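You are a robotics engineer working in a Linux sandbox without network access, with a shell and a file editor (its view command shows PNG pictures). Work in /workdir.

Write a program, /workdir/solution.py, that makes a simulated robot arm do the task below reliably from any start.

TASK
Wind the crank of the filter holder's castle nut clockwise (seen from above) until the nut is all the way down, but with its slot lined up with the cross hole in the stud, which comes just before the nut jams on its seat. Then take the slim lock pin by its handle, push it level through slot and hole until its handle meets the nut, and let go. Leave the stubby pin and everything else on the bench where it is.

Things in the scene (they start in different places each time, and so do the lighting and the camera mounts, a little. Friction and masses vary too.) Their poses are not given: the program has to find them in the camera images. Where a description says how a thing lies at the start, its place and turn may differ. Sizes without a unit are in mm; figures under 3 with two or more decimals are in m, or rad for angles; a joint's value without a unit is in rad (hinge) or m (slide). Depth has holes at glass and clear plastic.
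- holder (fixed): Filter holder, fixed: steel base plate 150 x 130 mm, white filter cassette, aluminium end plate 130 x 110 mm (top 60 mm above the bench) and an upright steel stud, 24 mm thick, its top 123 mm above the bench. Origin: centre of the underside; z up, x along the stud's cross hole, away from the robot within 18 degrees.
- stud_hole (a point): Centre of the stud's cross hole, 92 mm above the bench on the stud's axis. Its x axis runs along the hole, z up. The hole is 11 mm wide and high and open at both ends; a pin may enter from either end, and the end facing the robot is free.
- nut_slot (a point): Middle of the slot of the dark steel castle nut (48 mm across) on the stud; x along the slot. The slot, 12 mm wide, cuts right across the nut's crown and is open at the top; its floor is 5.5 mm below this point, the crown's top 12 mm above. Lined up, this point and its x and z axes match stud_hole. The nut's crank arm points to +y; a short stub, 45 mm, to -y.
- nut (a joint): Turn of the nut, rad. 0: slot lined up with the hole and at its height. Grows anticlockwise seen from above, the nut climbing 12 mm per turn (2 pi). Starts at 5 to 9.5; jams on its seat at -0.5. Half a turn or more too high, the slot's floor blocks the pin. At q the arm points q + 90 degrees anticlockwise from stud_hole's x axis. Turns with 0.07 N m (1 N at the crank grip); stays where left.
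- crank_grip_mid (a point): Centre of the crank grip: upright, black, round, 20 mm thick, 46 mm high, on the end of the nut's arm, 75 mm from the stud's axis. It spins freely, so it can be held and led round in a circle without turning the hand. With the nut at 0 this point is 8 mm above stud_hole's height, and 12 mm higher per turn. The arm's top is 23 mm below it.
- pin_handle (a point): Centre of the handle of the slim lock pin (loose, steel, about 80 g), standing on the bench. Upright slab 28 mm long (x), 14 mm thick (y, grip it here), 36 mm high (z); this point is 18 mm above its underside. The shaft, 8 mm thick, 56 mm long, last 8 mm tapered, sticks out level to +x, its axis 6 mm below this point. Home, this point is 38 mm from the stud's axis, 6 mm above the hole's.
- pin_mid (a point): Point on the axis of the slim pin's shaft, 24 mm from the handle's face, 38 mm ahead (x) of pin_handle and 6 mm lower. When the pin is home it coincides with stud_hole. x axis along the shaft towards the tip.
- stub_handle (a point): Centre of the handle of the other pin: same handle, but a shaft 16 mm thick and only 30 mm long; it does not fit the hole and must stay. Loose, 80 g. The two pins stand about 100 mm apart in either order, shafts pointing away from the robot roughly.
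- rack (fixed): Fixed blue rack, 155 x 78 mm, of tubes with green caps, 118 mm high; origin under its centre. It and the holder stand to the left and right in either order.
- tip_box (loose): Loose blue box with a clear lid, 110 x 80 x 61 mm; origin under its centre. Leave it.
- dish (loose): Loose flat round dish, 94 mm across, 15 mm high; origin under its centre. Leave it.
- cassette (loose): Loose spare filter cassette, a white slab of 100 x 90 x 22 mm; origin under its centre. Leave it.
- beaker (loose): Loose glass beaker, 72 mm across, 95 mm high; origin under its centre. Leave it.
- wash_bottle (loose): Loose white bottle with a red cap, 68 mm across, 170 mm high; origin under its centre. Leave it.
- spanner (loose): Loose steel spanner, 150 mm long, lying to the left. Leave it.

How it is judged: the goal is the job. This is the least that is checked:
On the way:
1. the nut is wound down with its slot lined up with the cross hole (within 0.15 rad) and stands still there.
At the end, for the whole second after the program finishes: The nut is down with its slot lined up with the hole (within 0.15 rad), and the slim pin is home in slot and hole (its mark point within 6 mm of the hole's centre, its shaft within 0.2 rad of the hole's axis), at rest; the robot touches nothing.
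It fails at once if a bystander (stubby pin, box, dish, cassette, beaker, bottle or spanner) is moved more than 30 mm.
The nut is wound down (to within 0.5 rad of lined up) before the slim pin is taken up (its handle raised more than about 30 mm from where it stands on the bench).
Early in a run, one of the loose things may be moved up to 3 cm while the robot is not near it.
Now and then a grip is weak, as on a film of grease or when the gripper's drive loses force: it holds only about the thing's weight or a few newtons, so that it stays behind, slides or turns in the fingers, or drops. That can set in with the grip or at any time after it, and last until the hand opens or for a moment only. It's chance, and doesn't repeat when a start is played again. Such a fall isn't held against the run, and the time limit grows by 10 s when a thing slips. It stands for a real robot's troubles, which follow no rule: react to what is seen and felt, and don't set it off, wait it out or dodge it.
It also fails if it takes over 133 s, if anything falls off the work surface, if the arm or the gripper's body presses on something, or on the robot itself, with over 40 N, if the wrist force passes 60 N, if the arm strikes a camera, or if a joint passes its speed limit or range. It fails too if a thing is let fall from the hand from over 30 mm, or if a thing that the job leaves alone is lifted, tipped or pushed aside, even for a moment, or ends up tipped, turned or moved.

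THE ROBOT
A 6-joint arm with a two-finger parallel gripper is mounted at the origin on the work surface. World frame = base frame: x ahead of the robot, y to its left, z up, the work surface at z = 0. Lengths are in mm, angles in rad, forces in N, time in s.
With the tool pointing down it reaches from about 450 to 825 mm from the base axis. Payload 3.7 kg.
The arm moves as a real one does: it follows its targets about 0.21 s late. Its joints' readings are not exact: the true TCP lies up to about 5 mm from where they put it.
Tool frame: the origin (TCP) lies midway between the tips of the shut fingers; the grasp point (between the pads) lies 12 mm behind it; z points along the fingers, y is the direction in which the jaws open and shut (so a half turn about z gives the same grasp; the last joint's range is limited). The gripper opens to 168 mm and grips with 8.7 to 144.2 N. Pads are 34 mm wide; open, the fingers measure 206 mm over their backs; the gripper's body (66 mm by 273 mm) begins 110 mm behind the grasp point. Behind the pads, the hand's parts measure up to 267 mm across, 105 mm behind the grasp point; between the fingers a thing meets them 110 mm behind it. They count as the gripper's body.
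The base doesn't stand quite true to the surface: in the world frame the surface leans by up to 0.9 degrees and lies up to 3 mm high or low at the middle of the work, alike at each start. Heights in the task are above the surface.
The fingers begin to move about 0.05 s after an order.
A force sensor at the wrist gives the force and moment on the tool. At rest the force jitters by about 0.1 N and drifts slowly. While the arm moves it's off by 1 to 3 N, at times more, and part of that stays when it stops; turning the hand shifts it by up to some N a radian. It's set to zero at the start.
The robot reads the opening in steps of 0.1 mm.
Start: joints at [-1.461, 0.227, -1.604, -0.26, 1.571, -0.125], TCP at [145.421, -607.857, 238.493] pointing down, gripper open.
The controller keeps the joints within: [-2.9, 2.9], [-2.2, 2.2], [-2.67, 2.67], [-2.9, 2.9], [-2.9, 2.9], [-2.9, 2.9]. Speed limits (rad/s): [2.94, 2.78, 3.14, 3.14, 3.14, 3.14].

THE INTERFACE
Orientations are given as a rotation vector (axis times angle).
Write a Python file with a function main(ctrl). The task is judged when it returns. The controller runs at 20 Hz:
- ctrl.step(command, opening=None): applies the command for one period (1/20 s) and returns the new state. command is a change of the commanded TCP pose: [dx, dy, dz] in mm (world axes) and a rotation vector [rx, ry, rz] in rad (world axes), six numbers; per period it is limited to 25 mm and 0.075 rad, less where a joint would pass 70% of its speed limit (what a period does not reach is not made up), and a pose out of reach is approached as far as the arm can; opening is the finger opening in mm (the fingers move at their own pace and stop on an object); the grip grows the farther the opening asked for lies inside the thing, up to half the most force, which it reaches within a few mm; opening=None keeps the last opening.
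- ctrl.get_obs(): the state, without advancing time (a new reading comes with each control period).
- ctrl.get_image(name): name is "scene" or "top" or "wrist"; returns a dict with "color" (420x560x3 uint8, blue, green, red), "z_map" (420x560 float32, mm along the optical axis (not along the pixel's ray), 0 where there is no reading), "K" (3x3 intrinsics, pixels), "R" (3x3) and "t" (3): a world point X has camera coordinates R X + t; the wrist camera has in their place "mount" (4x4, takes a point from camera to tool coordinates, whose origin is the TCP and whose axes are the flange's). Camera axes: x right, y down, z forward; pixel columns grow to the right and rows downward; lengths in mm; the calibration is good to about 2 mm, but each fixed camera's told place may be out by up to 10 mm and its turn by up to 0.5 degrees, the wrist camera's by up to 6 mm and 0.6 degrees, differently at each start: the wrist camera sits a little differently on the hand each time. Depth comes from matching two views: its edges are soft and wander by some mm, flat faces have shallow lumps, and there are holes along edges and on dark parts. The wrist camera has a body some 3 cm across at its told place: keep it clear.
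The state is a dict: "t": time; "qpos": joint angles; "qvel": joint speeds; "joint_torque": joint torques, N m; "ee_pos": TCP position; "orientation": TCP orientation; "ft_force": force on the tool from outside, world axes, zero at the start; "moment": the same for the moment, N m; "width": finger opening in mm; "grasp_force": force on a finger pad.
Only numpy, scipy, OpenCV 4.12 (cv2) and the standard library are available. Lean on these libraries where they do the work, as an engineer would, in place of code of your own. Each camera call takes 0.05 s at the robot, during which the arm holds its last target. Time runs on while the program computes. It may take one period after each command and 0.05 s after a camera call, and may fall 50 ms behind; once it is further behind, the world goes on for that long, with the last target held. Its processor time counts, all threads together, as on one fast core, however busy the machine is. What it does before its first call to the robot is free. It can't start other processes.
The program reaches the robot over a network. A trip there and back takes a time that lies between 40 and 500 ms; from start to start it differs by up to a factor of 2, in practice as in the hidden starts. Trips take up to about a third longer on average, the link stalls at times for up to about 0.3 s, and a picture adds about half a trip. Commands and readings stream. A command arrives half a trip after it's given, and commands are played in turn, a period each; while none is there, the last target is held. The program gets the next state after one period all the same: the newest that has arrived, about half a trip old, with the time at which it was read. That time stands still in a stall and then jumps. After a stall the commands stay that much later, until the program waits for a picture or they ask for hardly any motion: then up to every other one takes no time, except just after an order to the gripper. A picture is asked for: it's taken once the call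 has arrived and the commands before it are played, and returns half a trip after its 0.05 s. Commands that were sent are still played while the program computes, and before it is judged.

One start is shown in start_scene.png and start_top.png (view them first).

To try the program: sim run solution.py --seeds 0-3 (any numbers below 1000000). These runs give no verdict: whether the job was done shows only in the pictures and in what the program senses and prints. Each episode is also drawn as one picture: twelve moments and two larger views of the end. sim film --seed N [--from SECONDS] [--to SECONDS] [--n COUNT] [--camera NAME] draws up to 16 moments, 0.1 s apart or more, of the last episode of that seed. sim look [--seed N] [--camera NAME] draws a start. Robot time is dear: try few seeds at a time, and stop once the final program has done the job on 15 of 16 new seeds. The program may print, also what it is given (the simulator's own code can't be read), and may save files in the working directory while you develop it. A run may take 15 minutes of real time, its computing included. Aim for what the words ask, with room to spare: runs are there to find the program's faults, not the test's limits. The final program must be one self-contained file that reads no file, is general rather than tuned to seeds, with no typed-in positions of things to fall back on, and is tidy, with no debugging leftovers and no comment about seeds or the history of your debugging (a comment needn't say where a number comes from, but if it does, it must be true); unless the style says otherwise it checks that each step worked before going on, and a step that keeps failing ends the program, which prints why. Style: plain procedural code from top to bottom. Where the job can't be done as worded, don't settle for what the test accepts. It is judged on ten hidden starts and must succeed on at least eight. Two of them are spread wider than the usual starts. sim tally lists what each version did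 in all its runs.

View /workdir/start_scene.png

View /workdir/start_top.png

```bash
cd /workdir; ls -la; sim --help; sim run --help; sim look --help; sim film --help; nproc; python3 -c "import matplotlib; print(matplotlib.__version__)"
```

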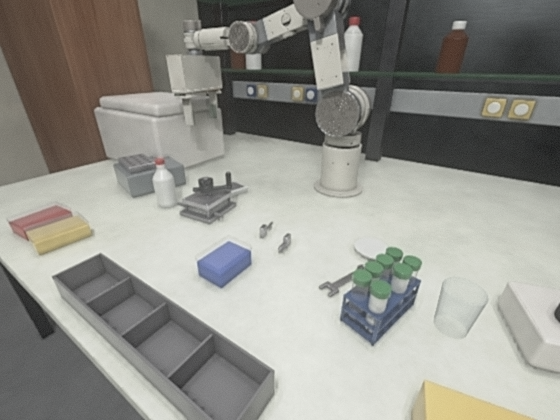

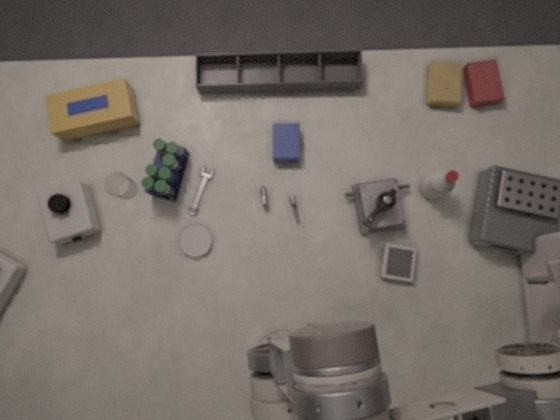

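```text
total 612
drwxr-xr-x  3 agent agent   4096 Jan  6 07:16 .
drwxr-xr-x 23 root  root    4096 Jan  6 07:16 ..
drwxr-xr-x  2 agent agent   4096 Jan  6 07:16 pics
-rw-r--r--  1 agent agent 320638 Jan  1  1970 start_scene.png
-rw-r--r--  1 agent agent 287659 Jan  1  1970 start_top.png
usage: sim [-h] {run,look,film,tally} ...

positional arguments:
  {run,look,film,tally}

options:
  -h, --help            show this help message and exit
usage: sim run [-h] [--seeds SEEDS] [--film] program

positional arguments:
  program

options:
  -h, --help     show this help message and exit
  --seeds SEEDS
  --film
usage: sim look [-h] [--seed SEED] [--camera CAMERA]

options:
  -h, --help       show this help message and exit
  --seed SEED
  --camera CAMERA
usage: sim film [-h] [--seed SEED] [--from START] [--to STOP] [--n N]
                [--camera CAMERA]

options:
  -h, --help       show this help message and exit
  --seed SEED
  --from START
  --to STOP
  --n N
  --camera CAMERA
4
Traceback (most recent call last):
  File "<string>", line 1, in <module>
    import matplotlib; print(matplotlib.__version__)
    ^^^^^^^^^^^^^^^^^
ModuleNotFoundError: No module named 'matplotlib'
```

```bash
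cd /workdir; sim look --seed 1 --camera wrist; sim look --seed 1 --camera top; sim look --seed 2 --camera top; sim look --seed 3 --camera top;  ls pics
cat > p0.py <<'E'
import numpy as np, pickle
def main(ctrl):
    o=ctrl.get_obs(); print(o)
    d={}
    for n in ['scene','top','wrist']:
        im=ctrl.get_image(n); d[n]=im
        print(n,{k:v for k,v in im.items() if k not in('color','z_map')})
        print(ctrl.get_obs()['t'])
    d['obs']=o
    import time
    pickle.dump(d,open('/workdir/d0_%d.pkl'%(time.time()%100000),'wb'))
    for i in range(20):
        o=ctrl.step([5,0,0,0,0,0]); print(o['t'],o['ee_pos'])
    for i in range(20):
        o=ctrl.step([0,0,0,0,0,0]); print(o['t'],o['ee_pos'])
E
sim run p0.py --seeds 0; ls
```

```text
picture: /workdir/pics/look_1.png
picture: /workdir/pics/look_2.png
picture: /workdir/pics/look_3.png
picture: /workdir/pics/look_4.png
look_1.png
look_2.png
look_3.png
look_4.png
seed 0: ran (5.13 s)
  peaks (forces smoothed over 0.04 s; joint_speed as a share of its limit): {'wrist_N': 1.17, 'joint_speed': 0.05}
  printed:
    {'t': 0.0, 'qpos': array([-1.46110966,  0.22662188, -1.60495199, -0.25953117,  1.5707961 ,
           -0.12510644]), 'qvel': array([ 0.00191449, -0.00096648, -0.00346927, -0.00093149, -0.00298353,
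           -0.00025853]), 'joint_torque': array([ 5.49873017e-01, -5.01356819e+01,  3.35240025e+01, -8.75955702e+00,
            2.67038195e-02,  4.52714861e-03]), 'ee_pos': array([ 145.36518824, -607.41379507,  237.96182716]), 'orientation': array([-2.46564479e+00,  1.94541001e+00,  1.37351460e-03]), 'ft_force': array([0., 0., 0.]), 'moment': array([-4.58963862e-05, -6.45776816e-04,  3.90637112e-04]), 'grasp_force': 0.0, 'width': 168.046}
    scene {'K': array([[278.67941254,   0.        , 276.65217166],
           [  0.        , 278.67941254, 206.85446876],
           [  0.        ,   0.        ,   1.        ]]), 'R': array([[-0.55014413,  0.8349665 ,  0.01312922],
           [ 0.39445575,  0.27369313, -0.87720963],
           [-0.73603403, -0.47741284, -0.47992801]]), 't': array([ 240.13081142, -105.50164482, 1154.26883724])}
    0.3833
    top {'K': array([[421.62421935,   0.        , 275.94123922],
           [  0.        , 421.62421935, 211.86566099],
           [  0.        ,   0.        ,   1.        ]]), 'R': array([[-0.01011181, -0.9999277 ,  0.00650755],
           [-0.98864422,  0.00902147, -0.15000409],
           [ 0.14993454, -0.00795046, -0.98866396]]), 't': array([  -8.6505133 ,  464.66464342, 1157.41088175])}
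    0.9417
    wrist {'K': array([[363.94713496,   0.        , 278.86118141],
           [  0.        , 363.94713496, 212.05552393],
           [  0.        ,   0.        ,   1.        ]]), 'mount': array([[-4.28043242e-04, -9.70961832e-01, -2.39234064e-01,
             8.04846174e+01],
           [ 9.99999545e-01, -2.11581223e-04, -9.30493561e-04,
            -1.95192376e+00],
           [ 8.52856297e-04, -2.39234353e-01,  9.70961481e-01,
            -2.18924576e+02],
           [ 0.00000000e+00,  0.00000000e+00,  0.00000000e+00,
             1.00000000e+00]])}
    1.4917
    1.5417 [ 145.36452807 -607.41170147  237.97058338]
    1.5917 [ 145.36660105 -607.41551405  237.97446921]
    1.6417 [ 145.36583171 -607.41277676  237.97380916]
    1.6917 [ 145.3656041  -607.41178987  237.96974096]
    1.7417 [ 145.36589053 -607.41315826  237.9693876 ]
    1.7917 [ 145.36673607 -607.41393001  237.97602473]
    1.8417 [ 145.36608334 -607.41424819  237.97130225]
    1.8917 [ 145.37002156 -607.41118247  237.97038904]
    1.9417 [ 145.55745197 -607.37981642  237.98588394]
    1.9917 [ 146.76087468 -607.48879361  238.35873164]
    2.0417 [ 149.25843754 -607.81840533  238.961063  ]
    2.0917 [ 152.84022385 -608.06246051  239.34070586]
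    2.1417 [ 157.16718417 -608.10401401  239.33934213]
    2.1917 [ 161.93452523 -608.01445455  239.07724913]
    2.2417 [ 166.88878904 -607.88986732  238.74233128]
    2.2917 [ 171.88833467 -607.79281047  238.46978441]
    2.3417 [ 176.86370723 -607.75131895  238.32106772]
    2.3917 [ 181.80831957 -607.75863552  238.28675689]
    2.4417 [ 186.71670646 -607.79210745  238.31852697]
    2.4917 [ 191.62103348 -607.83291865  238.37808875]
    2.5417 [ 196.52370506 -607.87120648  238.43281994]
    2.5917 [ 201.43357705 -607.90492281  238.47371833]
    2.6417 [ 206.36404787 -607.92526435  238.49647494]
    2.6917 [ 211.30761923 -607.93782142  238.49481261]
    2.7417 [ 216.26880081 -607.95020911  238.49689055]
    2.7917 [ 221.23973446 -607.95624196  238.49433036]
    2.8417 [ 226.22145523 -607.96214039  238.49197261]
    2.8917 [ 231.20592253 -607.96629049  238.49295724]
    2.9417 [ 235.95075311 -607.94325846  238.43308934]
    2.9917 [ 239.75782723 -607.8182068   238.20810516]
    3.0417 [ 242.2855396  -607.63617927  237.9358706 ]
    3.0917 [ 243.67766706 -607.54119762  237.83461099]
    3.1417 [ 244.3071139  -607.59599315  237.97638019]
    3.1917 [ 244.53325913 -607.75492547  238.28097211]
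    3.2417 [ 244.58994606 -607.92642651  238.55164122]
    3.2917 [ 244.61935301 -608.03057384  238.72332188]
    3.3417 [ 244.65482261 -608.07624697  238.81533455]
    3.3917 [ 244.7439959  -608.07551921  238.84528841]
    3.4417 [ 244.85618621 -608.0506958   238.80894362]
    3.4917 [ 244.97134192 -608.00830515  238.73285141]
seed 0 drawn, picture: /workdir/pics/film_1_0.png
1 run
d0_19810.pkl
p0.py
pics
start_scene.png
start_top.png
```

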